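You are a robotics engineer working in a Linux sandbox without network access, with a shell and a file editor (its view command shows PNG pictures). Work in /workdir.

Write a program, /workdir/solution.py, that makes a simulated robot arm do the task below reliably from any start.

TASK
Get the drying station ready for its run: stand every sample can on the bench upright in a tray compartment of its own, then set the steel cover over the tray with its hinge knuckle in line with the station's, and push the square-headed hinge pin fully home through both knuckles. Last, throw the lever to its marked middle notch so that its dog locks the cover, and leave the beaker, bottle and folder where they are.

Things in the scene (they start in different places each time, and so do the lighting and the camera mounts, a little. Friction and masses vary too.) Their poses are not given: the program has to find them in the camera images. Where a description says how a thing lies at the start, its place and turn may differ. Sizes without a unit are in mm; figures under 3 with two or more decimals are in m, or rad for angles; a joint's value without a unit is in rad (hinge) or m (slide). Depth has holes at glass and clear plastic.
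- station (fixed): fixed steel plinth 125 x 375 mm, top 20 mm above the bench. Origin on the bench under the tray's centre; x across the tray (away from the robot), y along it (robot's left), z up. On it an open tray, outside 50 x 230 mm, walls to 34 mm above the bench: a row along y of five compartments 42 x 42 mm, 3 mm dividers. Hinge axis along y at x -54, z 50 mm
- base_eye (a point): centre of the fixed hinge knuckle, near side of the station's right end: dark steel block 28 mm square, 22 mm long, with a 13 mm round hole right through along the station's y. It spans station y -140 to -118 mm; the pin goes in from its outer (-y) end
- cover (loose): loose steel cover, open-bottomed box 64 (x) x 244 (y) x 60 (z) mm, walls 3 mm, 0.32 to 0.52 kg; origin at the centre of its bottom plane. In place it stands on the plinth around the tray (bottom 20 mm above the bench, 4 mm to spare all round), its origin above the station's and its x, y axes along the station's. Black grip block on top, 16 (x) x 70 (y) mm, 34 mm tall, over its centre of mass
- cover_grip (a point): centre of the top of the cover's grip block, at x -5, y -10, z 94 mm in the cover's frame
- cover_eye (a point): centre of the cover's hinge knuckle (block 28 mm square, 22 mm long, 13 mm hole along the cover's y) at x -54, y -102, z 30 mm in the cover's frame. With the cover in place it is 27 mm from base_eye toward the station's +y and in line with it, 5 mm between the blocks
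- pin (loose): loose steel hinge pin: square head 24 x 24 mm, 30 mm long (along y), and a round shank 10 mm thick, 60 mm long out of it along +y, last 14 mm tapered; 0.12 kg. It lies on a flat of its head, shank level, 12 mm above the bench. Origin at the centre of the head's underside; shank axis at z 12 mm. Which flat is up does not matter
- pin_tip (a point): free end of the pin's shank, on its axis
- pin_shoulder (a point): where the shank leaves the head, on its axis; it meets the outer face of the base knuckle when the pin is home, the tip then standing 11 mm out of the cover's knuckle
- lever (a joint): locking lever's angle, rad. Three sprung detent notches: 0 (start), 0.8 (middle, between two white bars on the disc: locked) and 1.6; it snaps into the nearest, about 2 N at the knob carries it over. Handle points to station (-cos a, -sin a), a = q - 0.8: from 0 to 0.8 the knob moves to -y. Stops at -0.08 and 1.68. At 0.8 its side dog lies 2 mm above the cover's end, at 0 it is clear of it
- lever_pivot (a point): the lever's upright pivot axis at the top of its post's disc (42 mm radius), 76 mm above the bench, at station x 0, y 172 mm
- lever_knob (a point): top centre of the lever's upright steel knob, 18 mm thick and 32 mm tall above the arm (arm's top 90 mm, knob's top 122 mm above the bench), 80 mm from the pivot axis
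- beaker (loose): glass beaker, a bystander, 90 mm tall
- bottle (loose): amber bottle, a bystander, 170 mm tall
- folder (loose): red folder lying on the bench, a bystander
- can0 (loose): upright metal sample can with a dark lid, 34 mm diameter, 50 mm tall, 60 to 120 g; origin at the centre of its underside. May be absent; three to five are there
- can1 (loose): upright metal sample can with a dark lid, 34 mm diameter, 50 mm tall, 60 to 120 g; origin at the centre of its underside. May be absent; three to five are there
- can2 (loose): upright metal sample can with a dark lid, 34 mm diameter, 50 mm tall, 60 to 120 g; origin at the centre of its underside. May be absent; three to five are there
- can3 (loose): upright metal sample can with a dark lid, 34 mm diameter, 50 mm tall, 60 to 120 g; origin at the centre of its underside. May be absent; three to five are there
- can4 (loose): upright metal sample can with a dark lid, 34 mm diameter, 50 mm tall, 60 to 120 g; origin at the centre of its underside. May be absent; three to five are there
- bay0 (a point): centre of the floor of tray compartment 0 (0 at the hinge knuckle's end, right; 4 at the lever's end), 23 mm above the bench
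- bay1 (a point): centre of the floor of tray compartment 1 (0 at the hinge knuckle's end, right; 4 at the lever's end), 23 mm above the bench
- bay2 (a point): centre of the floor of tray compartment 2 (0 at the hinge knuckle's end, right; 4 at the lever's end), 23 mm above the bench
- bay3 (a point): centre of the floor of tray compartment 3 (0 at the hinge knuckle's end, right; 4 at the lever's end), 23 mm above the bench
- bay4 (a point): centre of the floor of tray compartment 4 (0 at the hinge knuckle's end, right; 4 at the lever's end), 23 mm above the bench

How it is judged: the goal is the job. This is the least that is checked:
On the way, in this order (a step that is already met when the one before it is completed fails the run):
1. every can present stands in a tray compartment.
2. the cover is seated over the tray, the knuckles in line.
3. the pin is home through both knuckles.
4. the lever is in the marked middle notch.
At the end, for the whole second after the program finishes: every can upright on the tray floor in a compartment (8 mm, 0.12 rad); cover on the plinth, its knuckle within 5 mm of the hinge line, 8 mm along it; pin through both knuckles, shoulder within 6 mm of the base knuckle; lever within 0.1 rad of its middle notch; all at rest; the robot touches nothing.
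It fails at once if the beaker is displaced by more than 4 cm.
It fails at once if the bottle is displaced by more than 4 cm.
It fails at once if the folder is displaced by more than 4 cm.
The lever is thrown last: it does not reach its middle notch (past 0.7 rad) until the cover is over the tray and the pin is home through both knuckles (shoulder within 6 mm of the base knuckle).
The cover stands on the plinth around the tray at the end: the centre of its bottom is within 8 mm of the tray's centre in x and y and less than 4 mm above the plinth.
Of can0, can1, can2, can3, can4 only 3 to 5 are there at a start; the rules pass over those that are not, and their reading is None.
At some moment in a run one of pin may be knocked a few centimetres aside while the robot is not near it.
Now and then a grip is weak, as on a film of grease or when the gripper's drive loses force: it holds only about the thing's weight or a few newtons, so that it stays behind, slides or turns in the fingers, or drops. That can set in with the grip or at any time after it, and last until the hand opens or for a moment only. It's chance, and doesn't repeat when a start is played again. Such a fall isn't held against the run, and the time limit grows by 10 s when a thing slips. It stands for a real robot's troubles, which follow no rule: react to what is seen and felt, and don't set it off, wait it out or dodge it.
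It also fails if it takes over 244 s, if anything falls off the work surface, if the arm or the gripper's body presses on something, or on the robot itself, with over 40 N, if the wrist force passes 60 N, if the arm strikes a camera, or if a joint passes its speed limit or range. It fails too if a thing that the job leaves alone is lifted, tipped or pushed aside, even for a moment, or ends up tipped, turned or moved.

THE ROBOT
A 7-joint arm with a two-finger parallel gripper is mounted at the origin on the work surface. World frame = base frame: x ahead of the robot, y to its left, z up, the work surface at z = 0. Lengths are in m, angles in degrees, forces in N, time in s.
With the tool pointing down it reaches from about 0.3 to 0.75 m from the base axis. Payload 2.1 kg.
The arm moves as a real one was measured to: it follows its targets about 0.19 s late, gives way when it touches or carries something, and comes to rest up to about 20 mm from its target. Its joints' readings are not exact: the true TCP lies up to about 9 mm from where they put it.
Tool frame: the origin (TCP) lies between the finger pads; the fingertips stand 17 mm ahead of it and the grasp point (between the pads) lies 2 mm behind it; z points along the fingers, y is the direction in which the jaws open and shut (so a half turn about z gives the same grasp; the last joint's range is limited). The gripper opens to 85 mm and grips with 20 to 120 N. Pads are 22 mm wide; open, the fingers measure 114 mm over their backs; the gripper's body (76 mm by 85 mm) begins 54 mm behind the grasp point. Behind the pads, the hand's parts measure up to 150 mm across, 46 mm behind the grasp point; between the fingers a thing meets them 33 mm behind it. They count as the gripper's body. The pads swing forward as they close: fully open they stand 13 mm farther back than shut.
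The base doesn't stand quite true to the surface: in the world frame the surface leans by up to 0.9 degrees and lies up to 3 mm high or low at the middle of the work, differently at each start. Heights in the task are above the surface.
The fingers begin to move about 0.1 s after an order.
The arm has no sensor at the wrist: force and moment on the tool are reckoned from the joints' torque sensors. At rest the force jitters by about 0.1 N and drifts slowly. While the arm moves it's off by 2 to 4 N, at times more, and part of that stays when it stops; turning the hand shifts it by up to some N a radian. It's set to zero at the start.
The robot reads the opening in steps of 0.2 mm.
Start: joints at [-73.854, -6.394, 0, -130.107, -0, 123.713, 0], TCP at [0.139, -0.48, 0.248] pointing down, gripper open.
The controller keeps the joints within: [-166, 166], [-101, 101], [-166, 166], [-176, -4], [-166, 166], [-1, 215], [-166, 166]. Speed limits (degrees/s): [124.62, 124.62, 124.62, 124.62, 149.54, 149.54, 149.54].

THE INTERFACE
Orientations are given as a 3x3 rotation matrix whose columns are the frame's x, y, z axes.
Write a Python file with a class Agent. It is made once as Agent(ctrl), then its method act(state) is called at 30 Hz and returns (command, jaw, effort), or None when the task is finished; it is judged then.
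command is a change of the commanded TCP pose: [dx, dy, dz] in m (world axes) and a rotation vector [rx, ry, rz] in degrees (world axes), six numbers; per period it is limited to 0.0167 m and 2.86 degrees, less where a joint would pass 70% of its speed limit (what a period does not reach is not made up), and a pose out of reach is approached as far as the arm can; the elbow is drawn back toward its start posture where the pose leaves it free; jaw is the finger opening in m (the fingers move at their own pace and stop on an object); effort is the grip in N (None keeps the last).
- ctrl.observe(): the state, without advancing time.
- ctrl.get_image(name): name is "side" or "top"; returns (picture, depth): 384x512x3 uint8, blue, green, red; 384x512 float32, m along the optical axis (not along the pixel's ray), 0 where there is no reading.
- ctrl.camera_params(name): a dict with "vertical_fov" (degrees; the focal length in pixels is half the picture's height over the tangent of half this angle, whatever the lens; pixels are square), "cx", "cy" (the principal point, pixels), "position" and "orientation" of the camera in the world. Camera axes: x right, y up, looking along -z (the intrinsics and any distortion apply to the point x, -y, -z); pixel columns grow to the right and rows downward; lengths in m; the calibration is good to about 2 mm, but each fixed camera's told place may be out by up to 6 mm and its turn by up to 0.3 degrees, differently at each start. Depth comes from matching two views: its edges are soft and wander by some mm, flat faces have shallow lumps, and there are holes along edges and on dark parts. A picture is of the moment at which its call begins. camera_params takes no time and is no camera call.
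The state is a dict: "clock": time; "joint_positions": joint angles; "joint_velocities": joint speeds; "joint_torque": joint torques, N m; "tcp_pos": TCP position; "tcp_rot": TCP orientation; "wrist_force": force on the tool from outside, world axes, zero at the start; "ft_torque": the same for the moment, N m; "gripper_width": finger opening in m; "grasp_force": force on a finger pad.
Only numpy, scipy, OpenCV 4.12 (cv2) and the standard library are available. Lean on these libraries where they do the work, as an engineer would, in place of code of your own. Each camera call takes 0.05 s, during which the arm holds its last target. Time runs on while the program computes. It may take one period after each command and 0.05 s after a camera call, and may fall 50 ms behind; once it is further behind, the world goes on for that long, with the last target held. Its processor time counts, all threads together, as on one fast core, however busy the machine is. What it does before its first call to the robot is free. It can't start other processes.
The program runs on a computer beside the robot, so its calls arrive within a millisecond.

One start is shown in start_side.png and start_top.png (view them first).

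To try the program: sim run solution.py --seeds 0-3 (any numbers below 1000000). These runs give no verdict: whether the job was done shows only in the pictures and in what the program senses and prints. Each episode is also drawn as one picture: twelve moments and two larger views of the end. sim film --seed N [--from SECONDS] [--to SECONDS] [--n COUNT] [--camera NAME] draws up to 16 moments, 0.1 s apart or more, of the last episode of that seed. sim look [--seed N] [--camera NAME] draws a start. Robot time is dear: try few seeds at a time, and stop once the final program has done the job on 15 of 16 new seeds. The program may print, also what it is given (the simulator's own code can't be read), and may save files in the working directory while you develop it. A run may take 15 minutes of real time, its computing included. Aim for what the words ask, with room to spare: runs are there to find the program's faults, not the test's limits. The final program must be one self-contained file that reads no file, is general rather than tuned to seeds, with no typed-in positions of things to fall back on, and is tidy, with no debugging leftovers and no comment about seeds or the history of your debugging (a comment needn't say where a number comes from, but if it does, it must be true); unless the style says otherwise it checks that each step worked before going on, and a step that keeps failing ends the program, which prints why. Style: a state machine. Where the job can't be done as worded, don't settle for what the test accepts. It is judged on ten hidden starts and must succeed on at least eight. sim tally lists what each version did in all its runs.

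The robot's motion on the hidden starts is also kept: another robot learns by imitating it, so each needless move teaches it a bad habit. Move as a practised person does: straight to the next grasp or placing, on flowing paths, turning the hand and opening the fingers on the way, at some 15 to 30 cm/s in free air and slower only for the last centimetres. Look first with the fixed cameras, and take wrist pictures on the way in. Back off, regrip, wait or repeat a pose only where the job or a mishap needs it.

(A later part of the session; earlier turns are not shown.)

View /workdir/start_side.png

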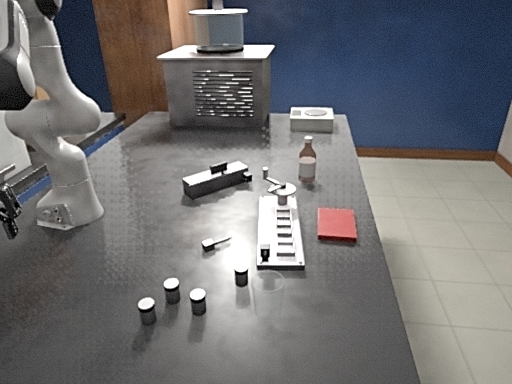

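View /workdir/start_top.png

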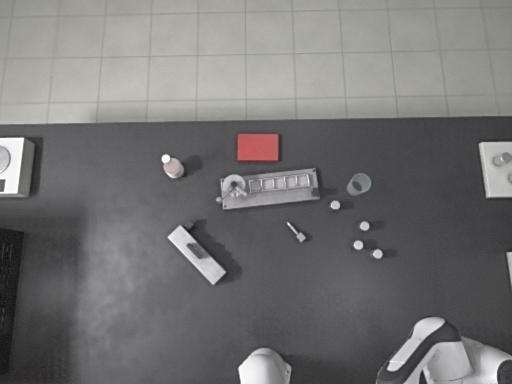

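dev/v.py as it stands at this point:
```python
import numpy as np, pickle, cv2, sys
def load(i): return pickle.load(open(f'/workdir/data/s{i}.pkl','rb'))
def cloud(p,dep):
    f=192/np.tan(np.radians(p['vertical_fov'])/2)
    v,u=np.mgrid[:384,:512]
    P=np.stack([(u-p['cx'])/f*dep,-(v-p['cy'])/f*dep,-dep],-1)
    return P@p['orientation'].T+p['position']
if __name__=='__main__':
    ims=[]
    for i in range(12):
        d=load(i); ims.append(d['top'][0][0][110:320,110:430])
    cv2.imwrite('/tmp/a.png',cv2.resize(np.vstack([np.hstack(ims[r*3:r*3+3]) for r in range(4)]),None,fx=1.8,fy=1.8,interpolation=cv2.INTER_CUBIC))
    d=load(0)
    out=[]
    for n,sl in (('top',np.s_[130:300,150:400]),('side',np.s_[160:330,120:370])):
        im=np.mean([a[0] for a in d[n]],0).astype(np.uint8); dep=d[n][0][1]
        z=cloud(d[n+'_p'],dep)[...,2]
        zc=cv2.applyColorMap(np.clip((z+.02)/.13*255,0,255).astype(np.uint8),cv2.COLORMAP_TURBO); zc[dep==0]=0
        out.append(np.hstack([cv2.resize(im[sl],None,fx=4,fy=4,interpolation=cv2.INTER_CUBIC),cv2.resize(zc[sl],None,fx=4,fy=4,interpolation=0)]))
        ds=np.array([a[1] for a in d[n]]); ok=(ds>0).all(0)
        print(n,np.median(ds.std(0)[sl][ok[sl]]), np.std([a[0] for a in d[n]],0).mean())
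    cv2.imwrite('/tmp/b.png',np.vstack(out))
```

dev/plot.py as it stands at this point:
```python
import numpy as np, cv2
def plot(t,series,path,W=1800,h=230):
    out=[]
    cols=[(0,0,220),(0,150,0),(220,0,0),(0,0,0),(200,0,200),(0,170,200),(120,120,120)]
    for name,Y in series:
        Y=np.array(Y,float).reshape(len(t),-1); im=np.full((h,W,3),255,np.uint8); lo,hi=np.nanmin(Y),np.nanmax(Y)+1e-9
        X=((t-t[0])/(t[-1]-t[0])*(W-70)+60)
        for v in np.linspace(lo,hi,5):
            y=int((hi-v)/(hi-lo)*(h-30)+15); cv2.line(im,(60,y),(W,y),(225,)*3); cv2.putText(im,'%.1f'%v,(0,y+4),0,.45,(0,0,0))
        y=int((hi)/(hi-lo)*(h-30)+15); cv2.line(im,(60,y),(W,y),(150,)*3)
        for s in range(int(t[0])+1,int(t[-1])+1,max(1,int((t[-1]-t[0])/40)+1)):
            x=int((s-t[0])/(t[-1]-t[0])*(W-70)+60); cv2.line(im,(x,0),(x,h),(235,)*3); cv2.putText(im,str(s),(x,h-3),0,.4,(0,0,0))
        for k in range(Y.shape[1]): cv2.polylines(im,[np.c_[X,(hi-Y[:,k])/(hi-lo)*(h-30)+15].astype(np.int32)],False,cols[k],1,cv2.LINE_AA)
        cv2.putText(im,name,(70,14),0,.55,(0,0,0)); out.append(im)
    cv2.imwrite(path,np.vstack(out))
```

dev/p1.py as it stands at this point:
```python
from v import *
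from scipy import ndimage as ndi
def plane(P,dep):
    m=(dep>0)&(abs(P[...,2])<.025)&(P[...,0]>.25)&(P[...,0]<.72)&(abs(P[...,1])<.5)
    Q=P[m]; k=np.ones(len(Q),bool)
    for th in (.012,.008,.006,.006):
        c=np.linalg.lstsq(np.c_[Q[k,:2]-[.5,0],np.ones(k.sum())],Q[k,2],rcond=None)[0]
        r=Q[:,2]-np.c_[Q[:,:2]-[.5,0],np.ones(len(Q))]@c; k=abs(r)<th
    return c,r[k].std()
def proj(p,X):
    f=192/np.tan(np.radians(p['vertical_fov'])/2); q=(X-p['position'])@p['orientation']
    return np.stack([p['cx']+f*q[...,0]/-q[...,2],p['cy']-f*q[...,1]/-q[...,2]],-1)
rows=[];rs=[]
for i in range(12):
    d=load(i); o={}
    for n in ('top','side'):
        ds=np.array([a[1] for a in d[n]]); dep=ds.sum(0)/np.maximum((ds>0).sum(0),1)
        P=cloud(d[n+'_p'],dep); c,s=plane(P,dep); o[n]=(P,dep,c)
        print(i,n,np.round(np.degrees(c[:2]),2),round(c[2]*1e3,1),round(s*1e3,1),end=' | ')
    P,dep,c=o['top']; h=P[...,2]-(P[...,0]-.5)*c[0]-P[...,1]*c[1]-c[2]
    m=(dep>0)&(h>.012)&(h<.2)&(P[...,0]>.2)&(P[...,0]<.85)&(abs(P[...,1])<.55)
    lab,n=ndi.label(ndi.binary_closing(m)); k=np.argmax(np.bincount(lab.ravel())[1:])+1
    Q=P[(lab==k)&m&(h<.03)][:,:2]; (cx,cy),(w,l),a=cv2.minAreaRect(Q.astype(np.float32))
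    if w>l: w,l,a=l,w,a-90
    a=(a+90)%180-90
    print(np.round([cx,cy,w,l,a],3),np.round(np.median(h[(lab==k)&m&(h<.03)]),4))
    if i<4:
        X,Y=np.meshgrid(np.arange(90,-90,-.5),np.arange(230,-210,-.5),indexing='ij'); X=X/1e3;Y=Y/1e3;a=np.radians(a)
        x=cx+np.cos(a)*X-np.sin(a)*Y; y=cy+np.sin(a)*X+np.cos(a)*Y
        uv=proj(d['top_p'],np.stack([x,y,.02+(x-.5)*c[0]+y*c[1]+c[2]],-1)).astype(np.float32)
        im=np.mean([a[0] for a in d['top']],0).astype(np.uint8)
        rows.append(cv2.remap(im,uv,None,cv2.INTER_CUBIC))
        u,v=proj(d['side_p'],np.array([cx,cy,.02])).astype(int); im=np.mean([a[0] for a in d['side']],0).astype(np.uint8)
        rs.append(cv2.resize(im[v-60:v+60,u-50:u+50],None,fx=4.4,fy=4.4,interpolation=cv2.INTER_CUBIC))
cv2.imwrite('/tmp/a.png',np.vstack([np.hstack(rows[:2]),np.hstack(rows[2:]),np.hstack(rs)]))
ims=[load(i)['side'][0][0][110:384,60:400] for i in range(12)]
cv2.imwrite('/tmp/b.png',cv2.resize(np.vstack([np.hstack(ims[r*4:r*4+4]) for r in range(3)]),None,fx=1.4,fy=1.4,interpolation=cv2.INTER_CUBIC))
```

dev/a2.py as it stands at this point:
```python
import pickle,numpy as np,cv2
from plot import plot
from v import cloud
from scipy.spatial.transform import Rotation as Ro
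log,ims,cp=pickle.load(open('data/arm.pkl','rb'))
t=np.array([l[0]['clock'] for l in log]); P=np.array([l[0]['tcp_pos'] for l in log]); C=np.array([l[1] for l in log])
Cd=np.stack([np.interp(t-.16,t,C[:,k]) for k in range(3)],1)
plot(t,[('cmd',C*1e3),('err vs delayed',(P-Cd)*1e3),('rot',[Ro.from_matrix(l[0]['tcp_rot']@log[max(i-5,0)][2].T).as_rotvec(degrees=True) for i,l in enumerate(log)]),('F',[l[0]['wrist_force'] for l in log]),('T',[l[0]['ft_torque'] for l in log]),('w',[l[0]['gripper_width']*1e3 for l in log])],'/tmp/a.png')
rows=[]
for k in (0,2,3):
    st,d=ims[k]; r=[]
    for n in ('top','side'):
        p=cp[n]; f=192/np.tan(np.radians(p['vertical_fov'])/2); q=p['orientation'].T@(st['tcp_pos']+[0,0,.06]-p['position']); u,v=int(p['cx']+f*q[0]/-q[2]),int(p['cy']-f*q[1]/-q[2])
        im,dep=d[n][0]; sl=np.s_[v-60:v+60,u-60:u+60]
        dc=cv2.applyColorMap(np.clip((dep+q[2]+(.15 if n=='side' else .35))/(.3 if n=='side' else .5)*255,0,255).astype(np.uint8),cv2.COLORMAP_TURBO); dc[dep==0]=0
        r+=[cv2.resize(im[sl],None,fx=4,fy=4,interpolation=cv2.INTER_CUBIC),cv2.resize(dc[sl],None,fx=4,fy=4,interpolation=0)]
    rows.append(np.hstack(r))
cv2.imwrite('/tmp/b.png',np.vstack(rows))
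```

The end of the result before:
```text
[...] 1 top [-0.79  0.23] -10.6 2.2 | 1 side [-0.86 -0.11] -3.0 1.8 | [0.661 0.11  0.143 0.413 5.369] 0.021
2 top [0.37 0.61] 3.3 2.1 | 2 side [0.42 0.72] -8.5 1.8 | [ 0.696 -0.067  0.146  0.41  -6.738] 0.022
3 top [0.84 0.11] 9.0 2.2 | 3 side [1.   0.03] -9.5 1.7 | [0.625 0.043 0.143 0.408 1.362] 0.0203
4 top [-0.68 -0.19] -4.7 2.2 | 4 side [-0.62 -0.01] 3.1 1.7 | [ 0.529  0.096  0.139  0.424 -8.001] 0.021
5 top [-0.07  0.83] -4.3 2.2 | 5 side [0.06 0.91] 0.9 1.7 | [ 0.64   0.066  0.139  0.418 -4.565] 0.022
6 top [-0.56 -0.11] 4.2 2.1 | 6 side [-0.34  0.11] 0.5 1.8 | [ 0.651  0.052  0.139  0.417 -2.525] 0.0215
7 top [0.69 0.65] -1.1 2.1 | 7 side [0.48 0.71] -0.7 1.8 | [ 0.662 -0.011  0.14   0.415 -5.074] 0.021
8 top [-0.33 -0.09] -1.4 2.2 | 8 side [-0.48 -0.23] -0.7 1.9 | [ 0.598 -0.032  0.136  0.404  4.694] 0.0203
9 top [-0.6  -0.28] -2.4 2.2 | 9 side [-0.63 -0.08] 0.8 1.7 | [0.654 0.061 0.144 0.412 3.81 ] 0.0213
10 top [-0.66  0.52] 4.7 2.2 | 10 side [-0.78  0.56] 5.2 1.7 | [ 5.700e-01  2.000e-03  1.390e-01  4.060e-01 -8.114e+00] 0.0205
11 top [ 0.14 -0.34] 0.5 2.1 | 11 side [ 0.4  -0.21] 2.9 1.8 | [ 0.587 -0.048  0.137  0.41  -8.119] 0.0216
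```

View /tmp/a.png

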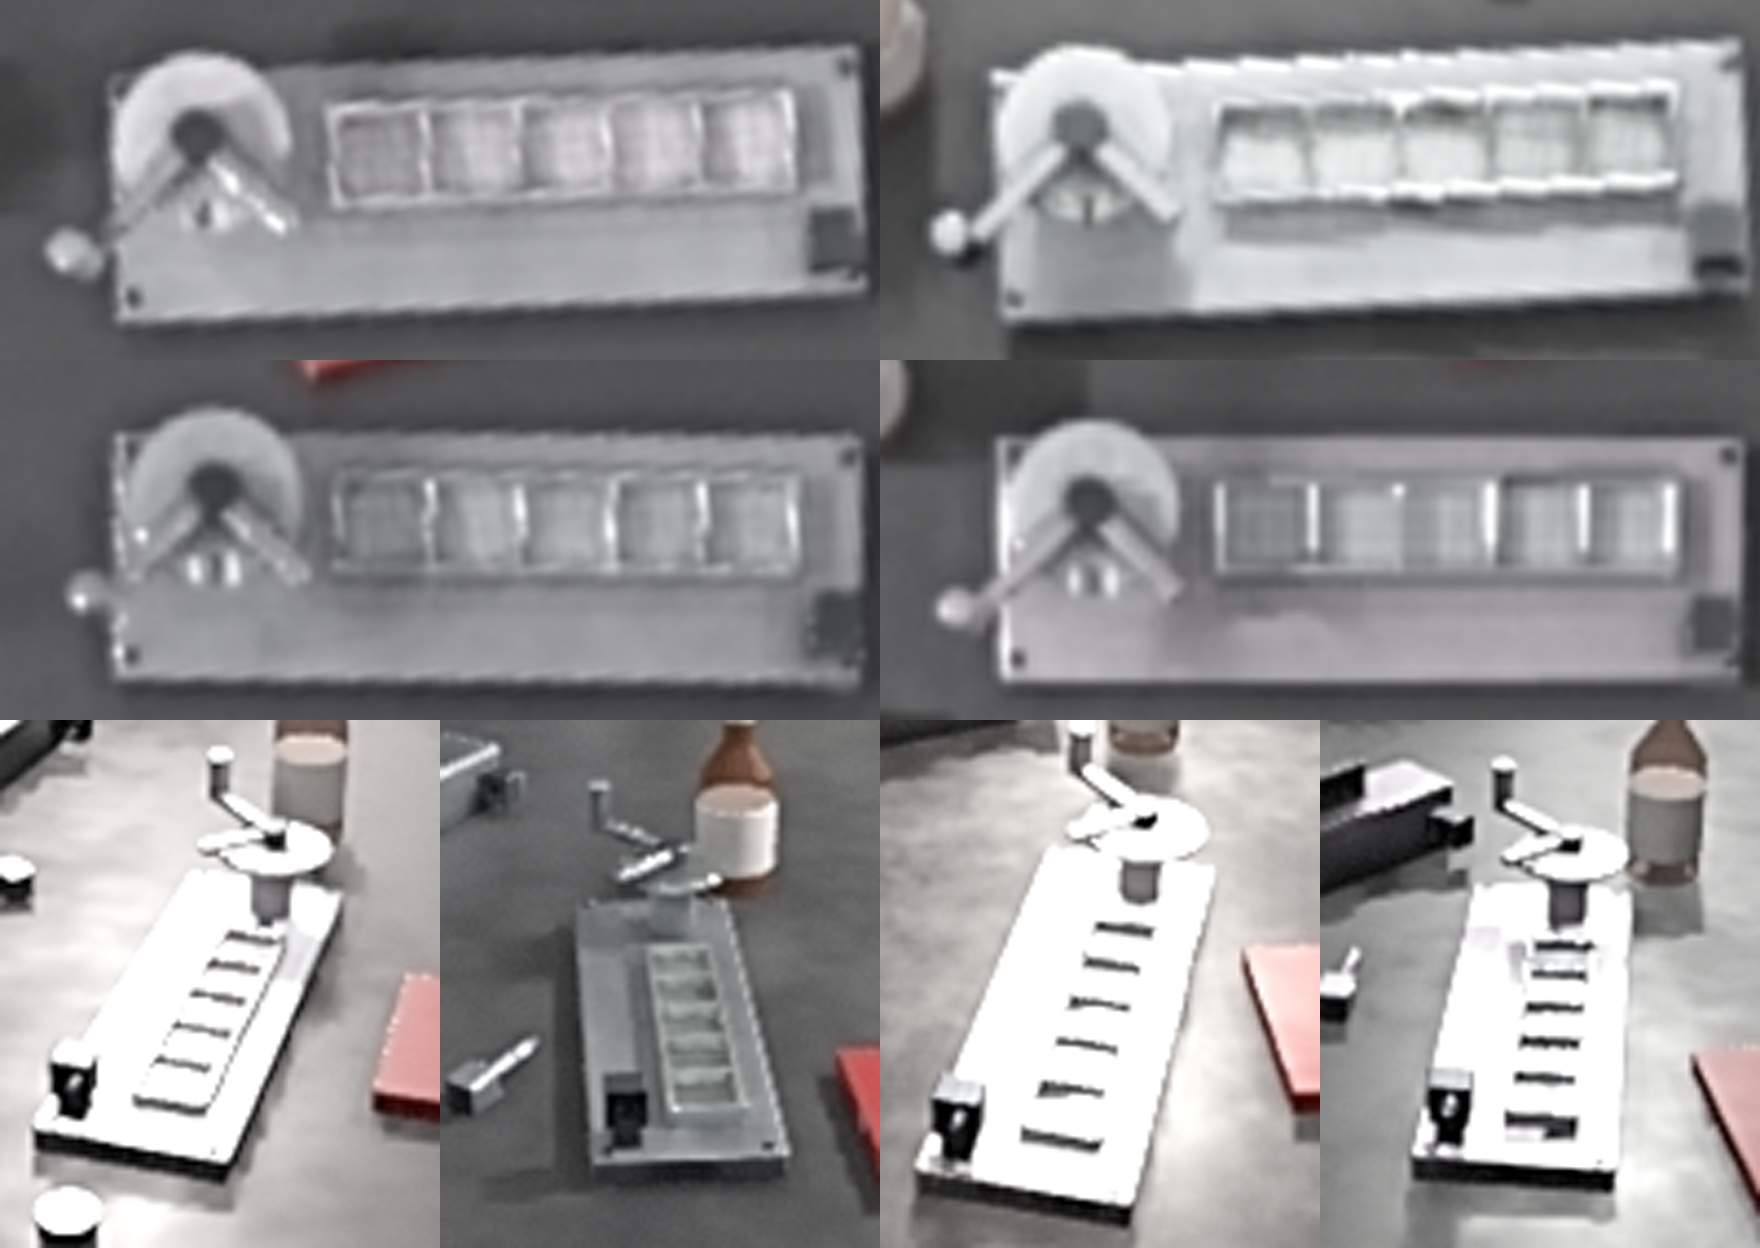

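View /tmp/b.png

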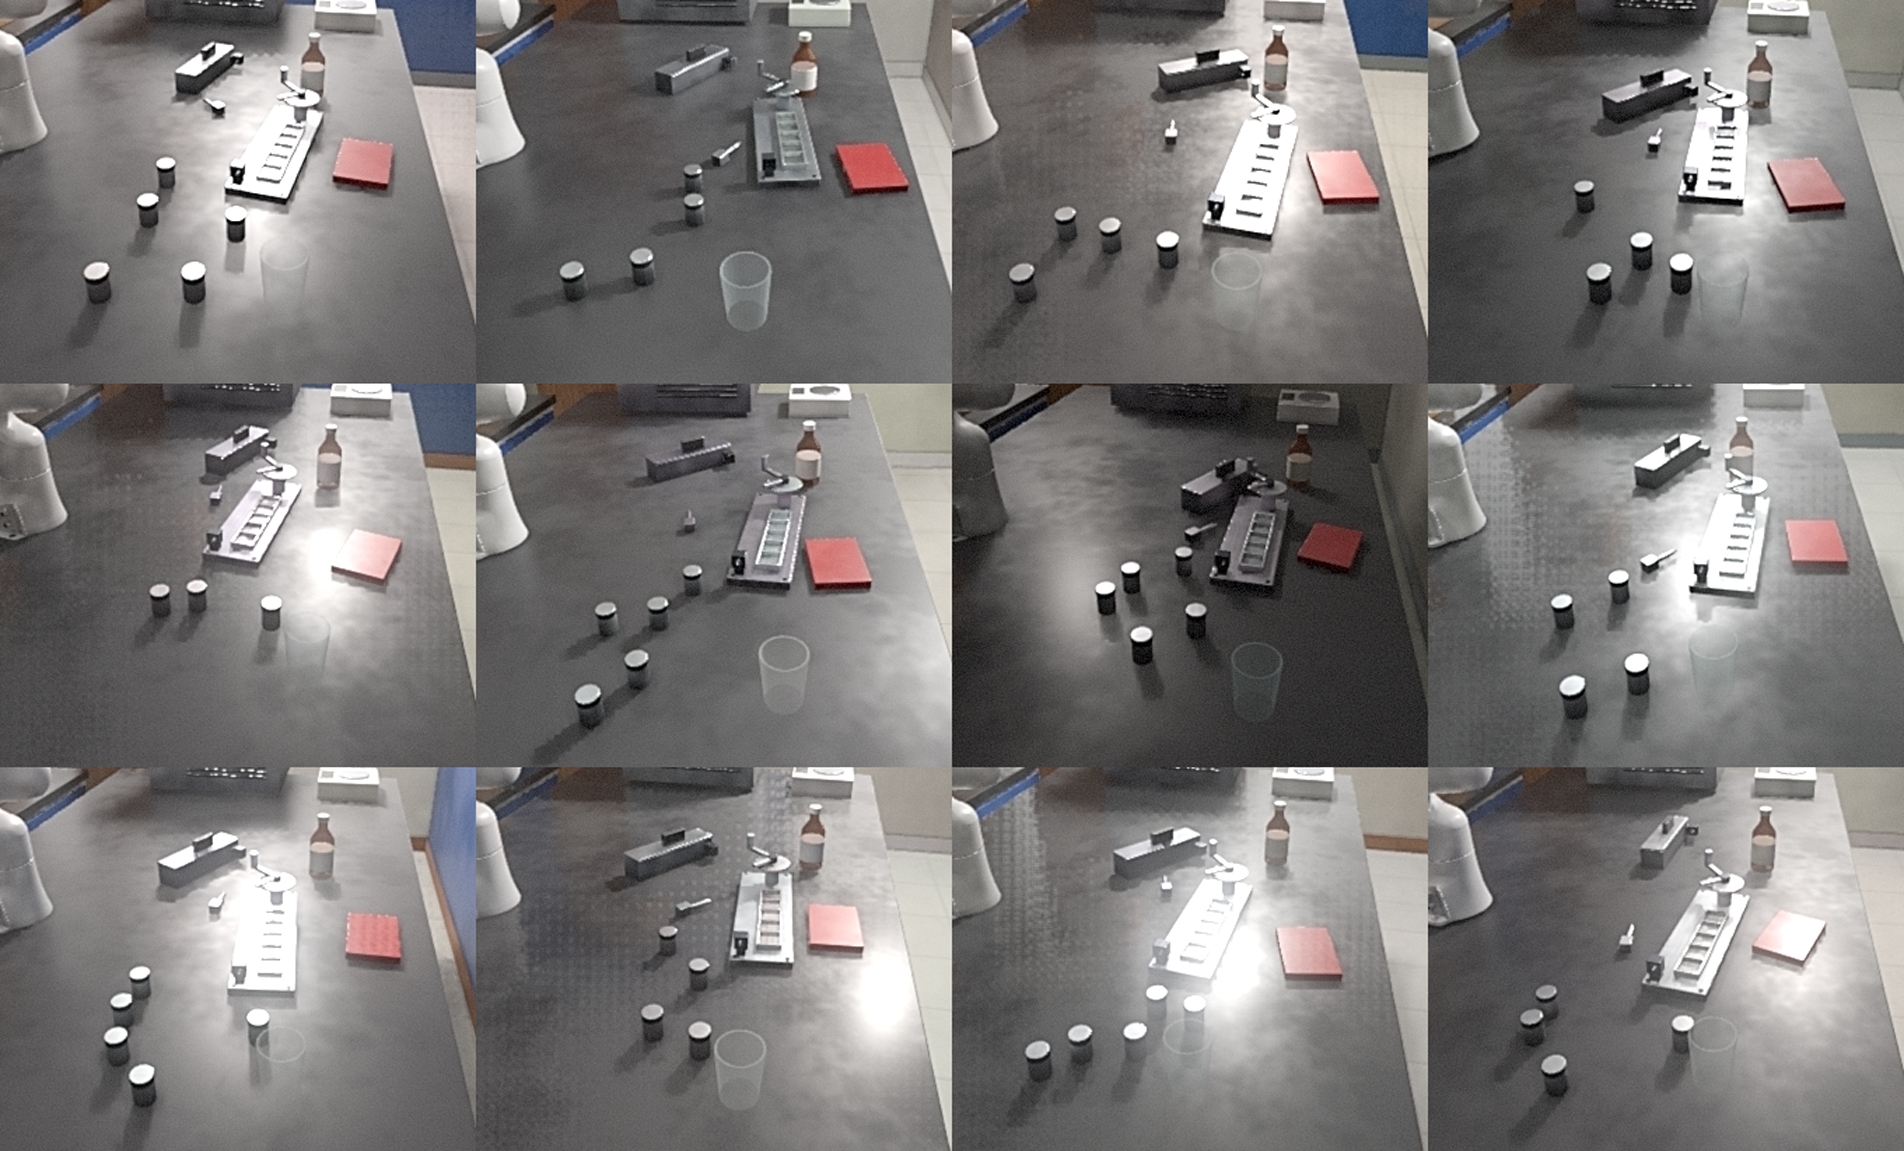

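```bash
cd /workdir; cat > dev/p2.py <<'E'
from v import *
from scipy import ndimage as ndi
from scipy.optimize import least_squares
from scipy.spatial.transform import Rotation as Ro
exec(open('dev/p1.py').read().split('rows=[]')[0])
def level(p,c):
    R=Ro.align_vectors([[-c[0],-c[1],1]],[[0,0,1]])[0].as_matrix(); o=np.array([.5,0,c[2]])
    q=dict(p); q['position']=R.T@(p['position']-o)+[.5,0,0]; q['orientation']=R.T@p['orientation']; return q
def place(x,L):
    c,s=np.cos(x[2]),np.sin(x[2]); return np.stack([x[0]+c*L[...,0]-s*L[...,1],x[1]+s*L[...,0]+c*L[...,1],L[...,2]],-1)
def seg(a,b,n,z):
    k=int(np.hypot(*(np.subtract(a,b)))/.003); P=np.linspace(a,b,k); return np.c_[P,np.full(k,z)],np.tile([*n,0],(k,1))
def edges(p,g,x,L,N,reach):
    s=np.arange(-reach-.002,reach+.002,.0005)
    uv=proj(p,place(x,L[:,None]+s[:,None]*N[:,None])).astype(np.float32)
    pr=cv2.remap(g,uv,None,cv2.INTER_CUBIC); D=-ndi.gaussian_filter1d(ndi.uniform_filter1d(pr,3,axis=0),2.5,axis=1,order=1)[:,4:-4]
    k=D.argmax(1); return s[4:-4][k],D.max(1)
def fit(p,g,x,S):
    L=np.vstack([s[0] for s in S]);N=np.vstack([s[1] for s in S]); ids=np.concatenate([np.full(len(s[0]),k) for k,s in enumerate(S)])
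    for reach in(.02,.01,.005,.005):
        o,w=edges(p,g,x,L,N,reach); A=np.c_[N[:,:2],L[:,0]*N[:,1]-L[:,1]*N[:,0],abs(N[:,0]),abs(N[:,1])]
        r=least_squares(lambda d:A@d-o,np.zeros(5),loss='cauchy',f_scale=reach/5); d=r.x
        x=np.r_[place(x,np.array([d[0],d[1],0]))[:2],x[2]+d[2]]
    return x,d[3:]*1e3,np.median(abs(r.fun))*1e3
acc=[];acc2=[]
for i in range(12):
    d=load(i); ds=np.array([a[1] for a in d['top']]); dep=ds.sum(0)/np.maximum((ds>0).sum(0),1)
    c,_=plane(cloud(d['top_p'],dep),dep); p=level(d['top_p'],c); P=cloud(p,dep); h=P[...,2]
    im=np.mean([a[0] for a in d['top']],0).astype(np.float32); g=im.mean(2)
    m=(dep>0)&(h>.012)&(h<.035)&(P[...,0]>.2)&(P[...,0]<.85)&(abs(P[...,1])<.55)&(im[...,2]<1.3*im[...,1])
    lab,n=ndi.label(ndi.binary_opening(ndi.binary_closing(m),iterations=2)); k=np.argmax(np.bincount(lab.ravel())[1:])+1
    Q=P[(lab==k)&m][:,:2]; (cx,cy),(w,l),a=cv2.minAreaRect(Q.astype(np.float32))
    if w>l: w,l,a=l,w,a-90
    a=(a+90)%180-90
    S=[seg((-.0625,-.14),(-.0625,.17),(-1,0),.02),seg((.0625,-.17),(.0625,.08),(1,0),.02),seg((-.0,-.1875),(.05,-.1875),(0,-1),.02),seg((-.055,.1875),(-.035,.1875),(0,1),.02),seg((-.0,.1875),(.02,.1875),(0,1),.02)]
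    x,gr,r=fit(p,g,np.array([cx,cy,np.radians(a)]),S); print(i,np.round(x,3),np.round(gr,1),round(r,2),round(l,3),end=' | ')
    X,Y=np.meshgrid(np.arange(90,-90,-.25),np.arange(230,-210,-.25),indexing='ij')
    def rect(x,z): return cv2.remap(g,proj(p,place(x,np.stack([X/1e3,Y/1e3,X*0+z],-1))).astype(np.float32),None,cv2.INTER_CUBIC)
    acc.append([rect(x,z) for z in(.034,.064,.088)])
    m=(dep>0)&(h>.05)&(h<.068)&(P[...,0]>.15)&(P[...,0]<.85)&(abs(P[...,1])<.65)
    lab,n=ndi.label(m); k=np.argmax(np.bincount(lab.ravel())[1:])+1
    Q=P[(lab==k)][:,:2]; (cx,cy),(w,l),a=cv2.minAreaRect(Q.astype(np.float32))
    if w>l: w,l,a=l,w,a-90
    a=(a-60)%180+60
    S=[seg((-.032,-.08),(-.032,.115),(-1,0),.06),seg((.032,-.115),(.032,.115),(1,0),.06),seg((-.026,-.122),(.026,-.122),(0,-1),.06),seg((-.026,.122),(.026,.122),(0,1),.06)]
    x,gr,r=fit(p,g,np.array([cx,cy,np.radians(a)]),S); print(np.round(x[:2],3),round(np.degrees(x[2])),np.round(gr,1),round(r,2),np.round(np.median(h[lab==k]),4))
    acc2.append(rect(x,.06))
A=np.mean(acc,0); cv2.imwrite('/tmp/a.png',np.clip(np.vstack([A[0],A[1],np.mean(acc2,0)])*2-130,0,255))
pr=A[0][:,np.abs(Y[0]+42)<100].mean(1); print([X[k,0] for k in range(1,len(pr)-1) if pr[k]>pr[k-1] and pr[k]>pr[k+1]])
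pr=A[0][np.abs(X[:,0]-17)<15].mean(0); print([Y[0,k] for k in range(1,len(pr)-1) if pr[k]>pr[k-1] and pr[k]>pr[k+1]])
E
python3 dev/p2.py
```

View /tmp/a.png

```text
0 [ 0.622  0.019 -0.148] [-0.6 -0. ] 0.11 0.377 | [0.363 0.41 ] 166 [-0.2  1.1] 0.21 0.0576
1 [0.662 0.095 0.136] [ 0.1 -0.2] 0.42 0.384 | [0.382 0.439] 150 [1.  0.9] 0.02 0.0597
2 [ 0.686 -0.079 -0.123] [-0.8 -0.3] 0.29 0.383 | [0.512 0.355] 123 [ 0.6 -0.2] 0.16 0.059
3 [0.617 0.028 0.024] [-1.6 -1.4] 0.12 0.378 | [0.417 0.248] 141 [-0.4 -0.8] 0.16 0.0584
4 [ 0.523  0.078 -0.131] [-0.9  0.3] 0.36 0.392 | [0.398 0.439] 159 [-0.4  1.3] 0.14 0.0602
5 [ 0.633  0.048 -0.07 ] [-0.5 -0.4] 0.49 0.379 | [0.372 0.425] 130 [-0.2  0.7] 0.23 0.0594
6 [ 0.644  0.035 -0.033] [-0.5 -0.7] 0.5 0.374 | [0.532 0.25 ] 151 [ 1.4 -0. ] 0.12 0.0595
7 [ 0.656 -0.025 -0.08 ] [-0.7 -0.3] 0.26 0.378 | [0.456 0.341] 156 [-0.1  0.5] 0.12 0.0589
8 [ 0.594 -0.041  0.084] [-0.7  0.1] 0.31 0.383 | [0.364 0.283] 151 [0.7 1.4] 0.21 0.0588
9 [0.648 0.044 0.08 ] [-0.6 -0. ] 0.43 0.384 | [0.368 0.276] 143 [-0.   1.2] 0.04 0.0591
10 [ 0.568 -0.012 -0.109] [-1.3 -1. ] 0.33 0.376 | [0.384 0.283] 142 [-0.1 -0.2] 0.15 0.0585
11 [ 0.581 -0.06  -0.139] [-0.8 -0.3] 0.3 0.375 | [0.41  0.384] 174 [-0.2  0.5] 0.19 0.0592
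[np.float64(81.5), np.float64(51.0), np.float64(36.5), np.float64(22.25), np.float64(13.25), np.float64(5.0), np.float64(-8.0), np.float64(-58.25)]
[np.float64(207.5), np.float64(180.5), np.float64(176.5), np.float64(121.5), np.float64(101.5), np.float64(88.25), np.float64(75.25), np.float64(62.0), np.float64(51.5), np.float64(43.25), np.float64(30.0), np.float64(6.75), np.float64(-1.75), np.float64(-14.25), np.float64(-38.25), np.float64(-47.5), np.float64(-59.5), np.float64(-83.25), np.float64(-92.0), np.float64(-104.25), np.float64(-128.25), np.float64(-137.25), np.float64(-149.5), np.float64(-178.0)]
[ WARN:0@9.937] global loadsave.cpp:1063 imwrite_ Unsupported depth image for selected encoder is fallbacked to CV_8U.
```

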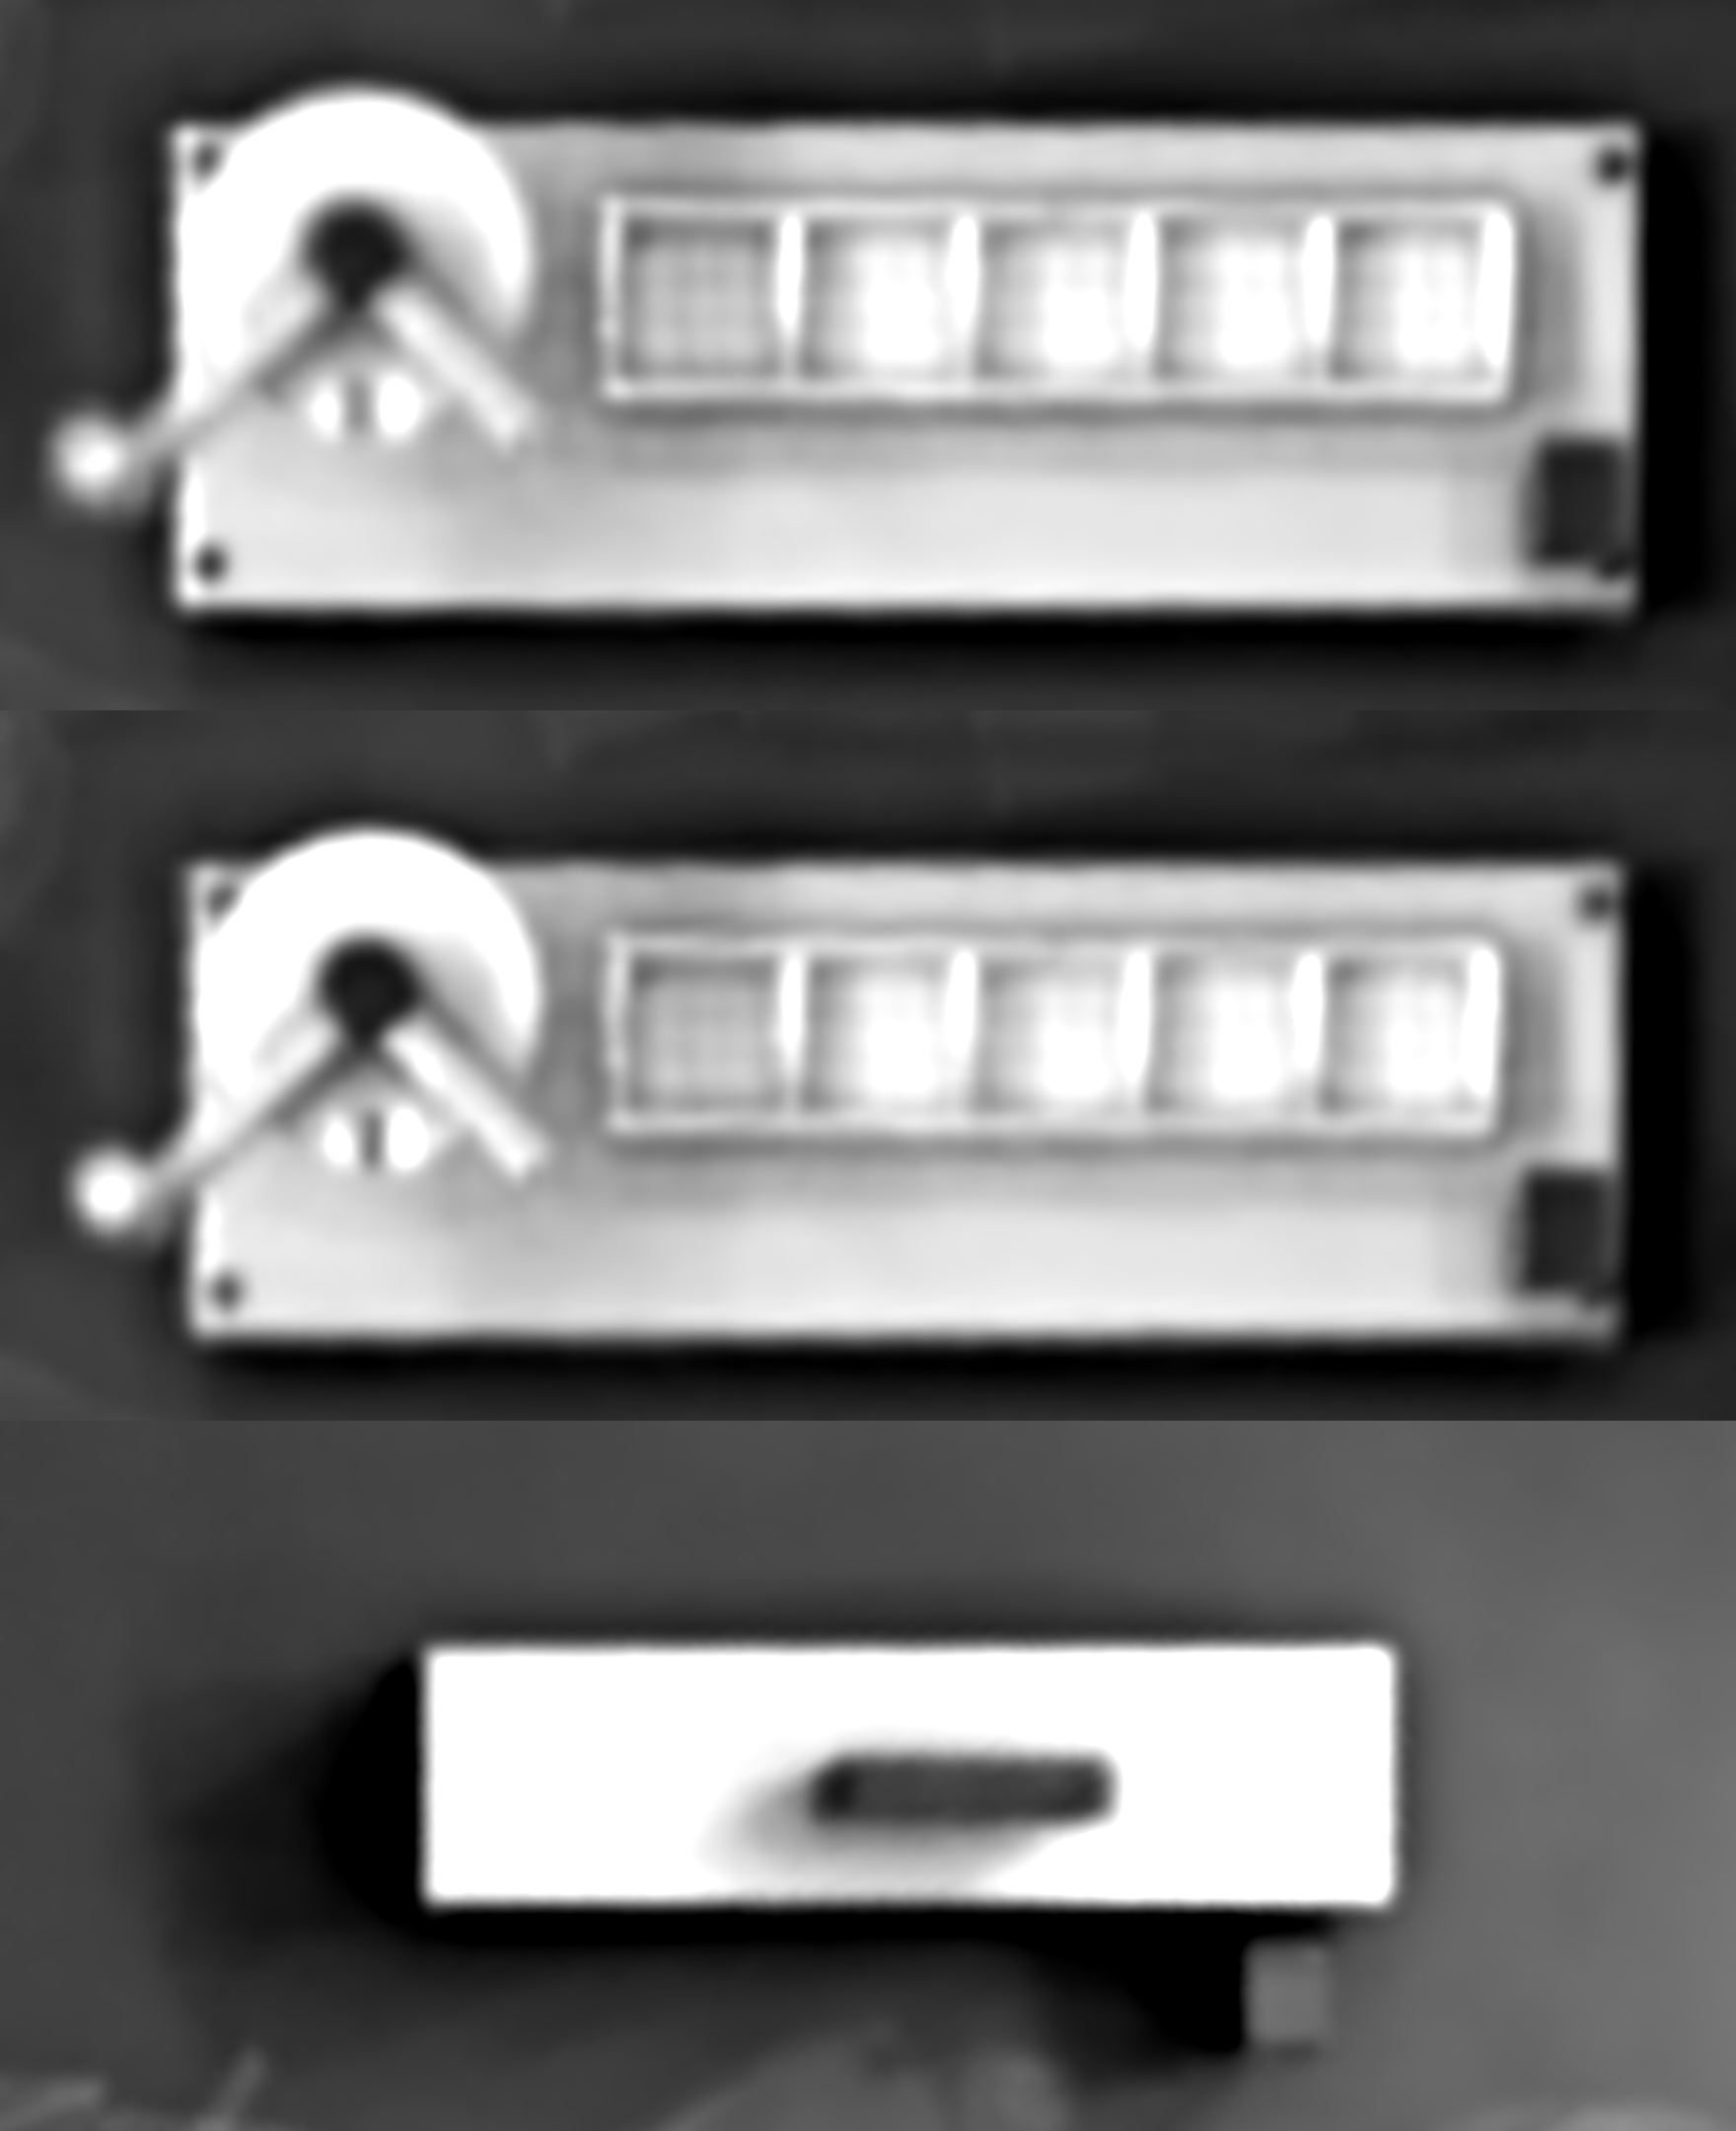

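```bash
cd /workdir; cat > dev/a3.py <<'E'
import pickle,numpy as np,cv2
from plot import plot
from v import cloud
from scipy import ndimage as ndi
from scipy.optimize import least_squares
from scipy.spatial.transform import Rotation as Ro
exec(open('dev/p1.py').read().split('rows=[]')[0])
log,ims,cp=pickle.load(open('data/arm.pkl','rb'))
DH=[(0,.333,0),(0,0,-90),(0,.316,90),(.0825,0,90),(-.0825,.384,-90),(0,0,90),(.088,0,90)]
def fk(q):
    T=np.eye(4);O=[];Z=[]
    for (a,d,al),t in zip(DH,np.radians(q)):
        ca,sa,c,s=np.cos(np.radians(al)),np.sin(np.radians(al)),np.cos(t),np.sin(t)
        T=T@np.array([[c,-s,0,a],[s*ca,c*ca,-sa,-d*sa],[s*sa,c*sa,ca,d*ca],[0,0,0,1]]);O.append(T[:3,3]);Z.append(T[:3,2])
    return np.array(O),np.array(Z),T
def jac(q,p):
    O,Z,_=fk(q); return np.vstack([np.cross(Z,p-O).T,Z.T])
for k in(0,500,900):
    st=log[k][0];T=fk(st['joint_positions'])[2]; print(T[:3,:3].T@(st['tcp_pos']-T[:3,3]),Ro.from_matrix(T[:3,:3].T@st['tcp_rot']).as_rotvec(degrees=True))
t=np.array([l[0]['clock'] for l in log]); P=np.array([l[0]['tcp_pos'] for l in log]); C=np.array([l[1] for l in log])
Q=np.radians([l[0]['joint_positions'] for l in log]); V=np.radians([l[0]['joint_velocities'] for l in log])
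E=np.c_[C-P,[Ro.from_matrix(l[2]@l[0]['tcp_rot'].T).as_rotvec() for l in log]]
J=np.array([jac(np.degrees(q),p) for q,p in zip(Q,P)]); Jf=np.array([jac(np.degrees(q),p-.16*l[0]['tcp_rot'][:,2]) for q,p,l in zip(Q,P,log)])
Qs=ndi.gaussian_filter1d(Q,1,axis=0); A=np.gradient(ndi.gaussian_filter1d(V,1,axis=0),t,axis=0)
ok=(t<29.6)|(t>33.2); W=np.array([1,1,1,.2,.2,.2])*1e3
def model(x,Jx):
    f=x[:7];b=x[7:14];m=x[14:21];g=x[21:28];q0=abs(x[28]);lag=x[29]
    S=np.zeros_like(Q)
    for i in range(1,len(Q)):
        dq=Qs[i]-Qs[i-1]; S[i]=np.clip(S[i-1]+dq/q0,-1,1)
    K=np.einsum('nji,j,njk->nik',Jx,np.array([750,750,750,15,15,15.]),Jx)+np.diag([40,30,50,25,35,25,10.])
    e=np.linalg.solve(K,(f*S+b*V+m*A+g)[...,None])[...,0]+lag*V
    return np.einsum('nij,nj->ni',J,e)
for Jx in(J,Jf):
    x0=np.r_[np.ones(7)*.5,np.zeros(21),.001,.12]
    r=least_squares(lambda x:np.r_[((model(x,Jx)-E)*W)[ok].ravel(),x[7:28]],x0,loss='soft_l1',x_scale='jac',max_nfev=30)
    print(r.cost,np.round(r.x[:28].reshape(4,7),2),r.x[28:])
R=(E-model(r.x,Jx))[ok]
plot(t[ok],[('res',R[:,:3]*1e3),('rot',np.degrees(R[:,3:])),('qd',np.clip(np.degrees(V[ok]),-3,3))],'/tmp/a.png')
p=cp['top']
for st,d in ims:
    im=np.mean([a[0] for a in d['top']],0).mean(2).astype(np.float32); dep=d['top'][0][1]; Pc=cloud(p,dep)
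    R=st['tcp_rot']; L=(Pc-st['tcp_pos'])@R; m=(dep>0)&(np.hypot(L[...,0],L[...,1])<.02)&(L[...,2]<-.25)
    H=-np.median(L[m][:,2]); c=st['tcp_pos']-.35*R[:,2]*0-H*R[:,2]
    a=np.linspace(0,2*np.pi,60,endpoint=False); N=np.c_[np.cos(a),np.sin(a),0*a]
    for it in range(3):
        s=np.arange(.018,.05,.00025); uv=proj(p,c+N[:,None]*s[:,None]).astype(np.float32)
        D=ndi.gaussian_filter1d(cv2.remap(im,uv,None,cv2.INTER_CUBIC),3,axis=1,order=1); o=s[D.argmax(1)]
        r=least_squares(lambda x:N[:,:2]@x[:2]+x[2]-o,[0,0,.03],loss='cauchy',f_scale=.001); c=c+[*r.x[:2],0]
    print(np.round(st['tcp_pos'],2),round(H*1e3,1),m.sum(),np.round((c-st['tcp_pos']+H*R[:,2])*1e3,1),round(r.x[2]*1e3,1),np.round(np.median(abs(r.fun))*1e3,2))
E
OMP_NUM_THREADS=1 python3 dev/a3.py
```

View /tmp/a.png

```text
[ 6.57026517e-17 -6.61263375e-16  2.63400000e-01] [ 1.01850086e-13  9.35697036e-15 -9.58018689e-15]
[-5.83734450e-16  7.80625564e-18  2.63400000e-01] [ 1.29158277e-15 -1.00417376e-13  1.16515733e-14]
[ 3.41740525e-16 -7.26957557e-16  2.63400000e-01] [9.72512545e-14 3.60790487e-14 4.00820397e-15]
5547.064485751737 [[ 0.86  1.43 -0.09  1.    0.26  0.82  0.43]
 [-6.39 -0.21 -0.74  0.04  8.72 -1.62 -0.11]
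 [ 7.33  2.73  9.53  1.48  0.61 -0.3   0.49]
 [-1.55 -1.48  2.4   0.54  0.28  0.09 -0.05]] [-1.33455467e-04  2.24557359e-01]
4464.680520569866 [[ 1.15  1.57  0.29  1.41  0.35  0.76  0.41]
 [-1.41  1.6  -4.5   2.67  1.41 -1.92  0.14]
 [ 8.77  3.42  9.54  1.81 -0.07 -0.47  0.45]
 [-1.82 -1.41  1.24  0.15  0.27  0.07 -0.08]] [-1.25989378e-04  2.13910731e-01]
[ 0.41 -0.3   0.15] 338.6 207 [1.9 2.  0. ] 32.2 1.17
[ 0.56 -0.05  0.15] 337.9 189 [ 2.8 -0.7  0. ] 32.3 0.63
[ 0.56 -0.05  0.1 ] 337.9 169 [ 2.5 -1.   0. ] 32.1 0.8
[ 0.45 -0.1   0.12] 339.4 190 [ 2.3 -0.4  0. ] 32.8 0.4
[ 0.4  -0.05  0.05] 338.7 177 [ 2.8 -0.5  0. ] 33.3 0.41
[ 0.4  -0.05  0.02] 339.8 165 [ 2.9 -0.5  0. ] 33.3 0.32
[0.35 0.3  0.2 ] 340.2 242 [ 7.  -3.3  0. ] 32.4 0.79
```

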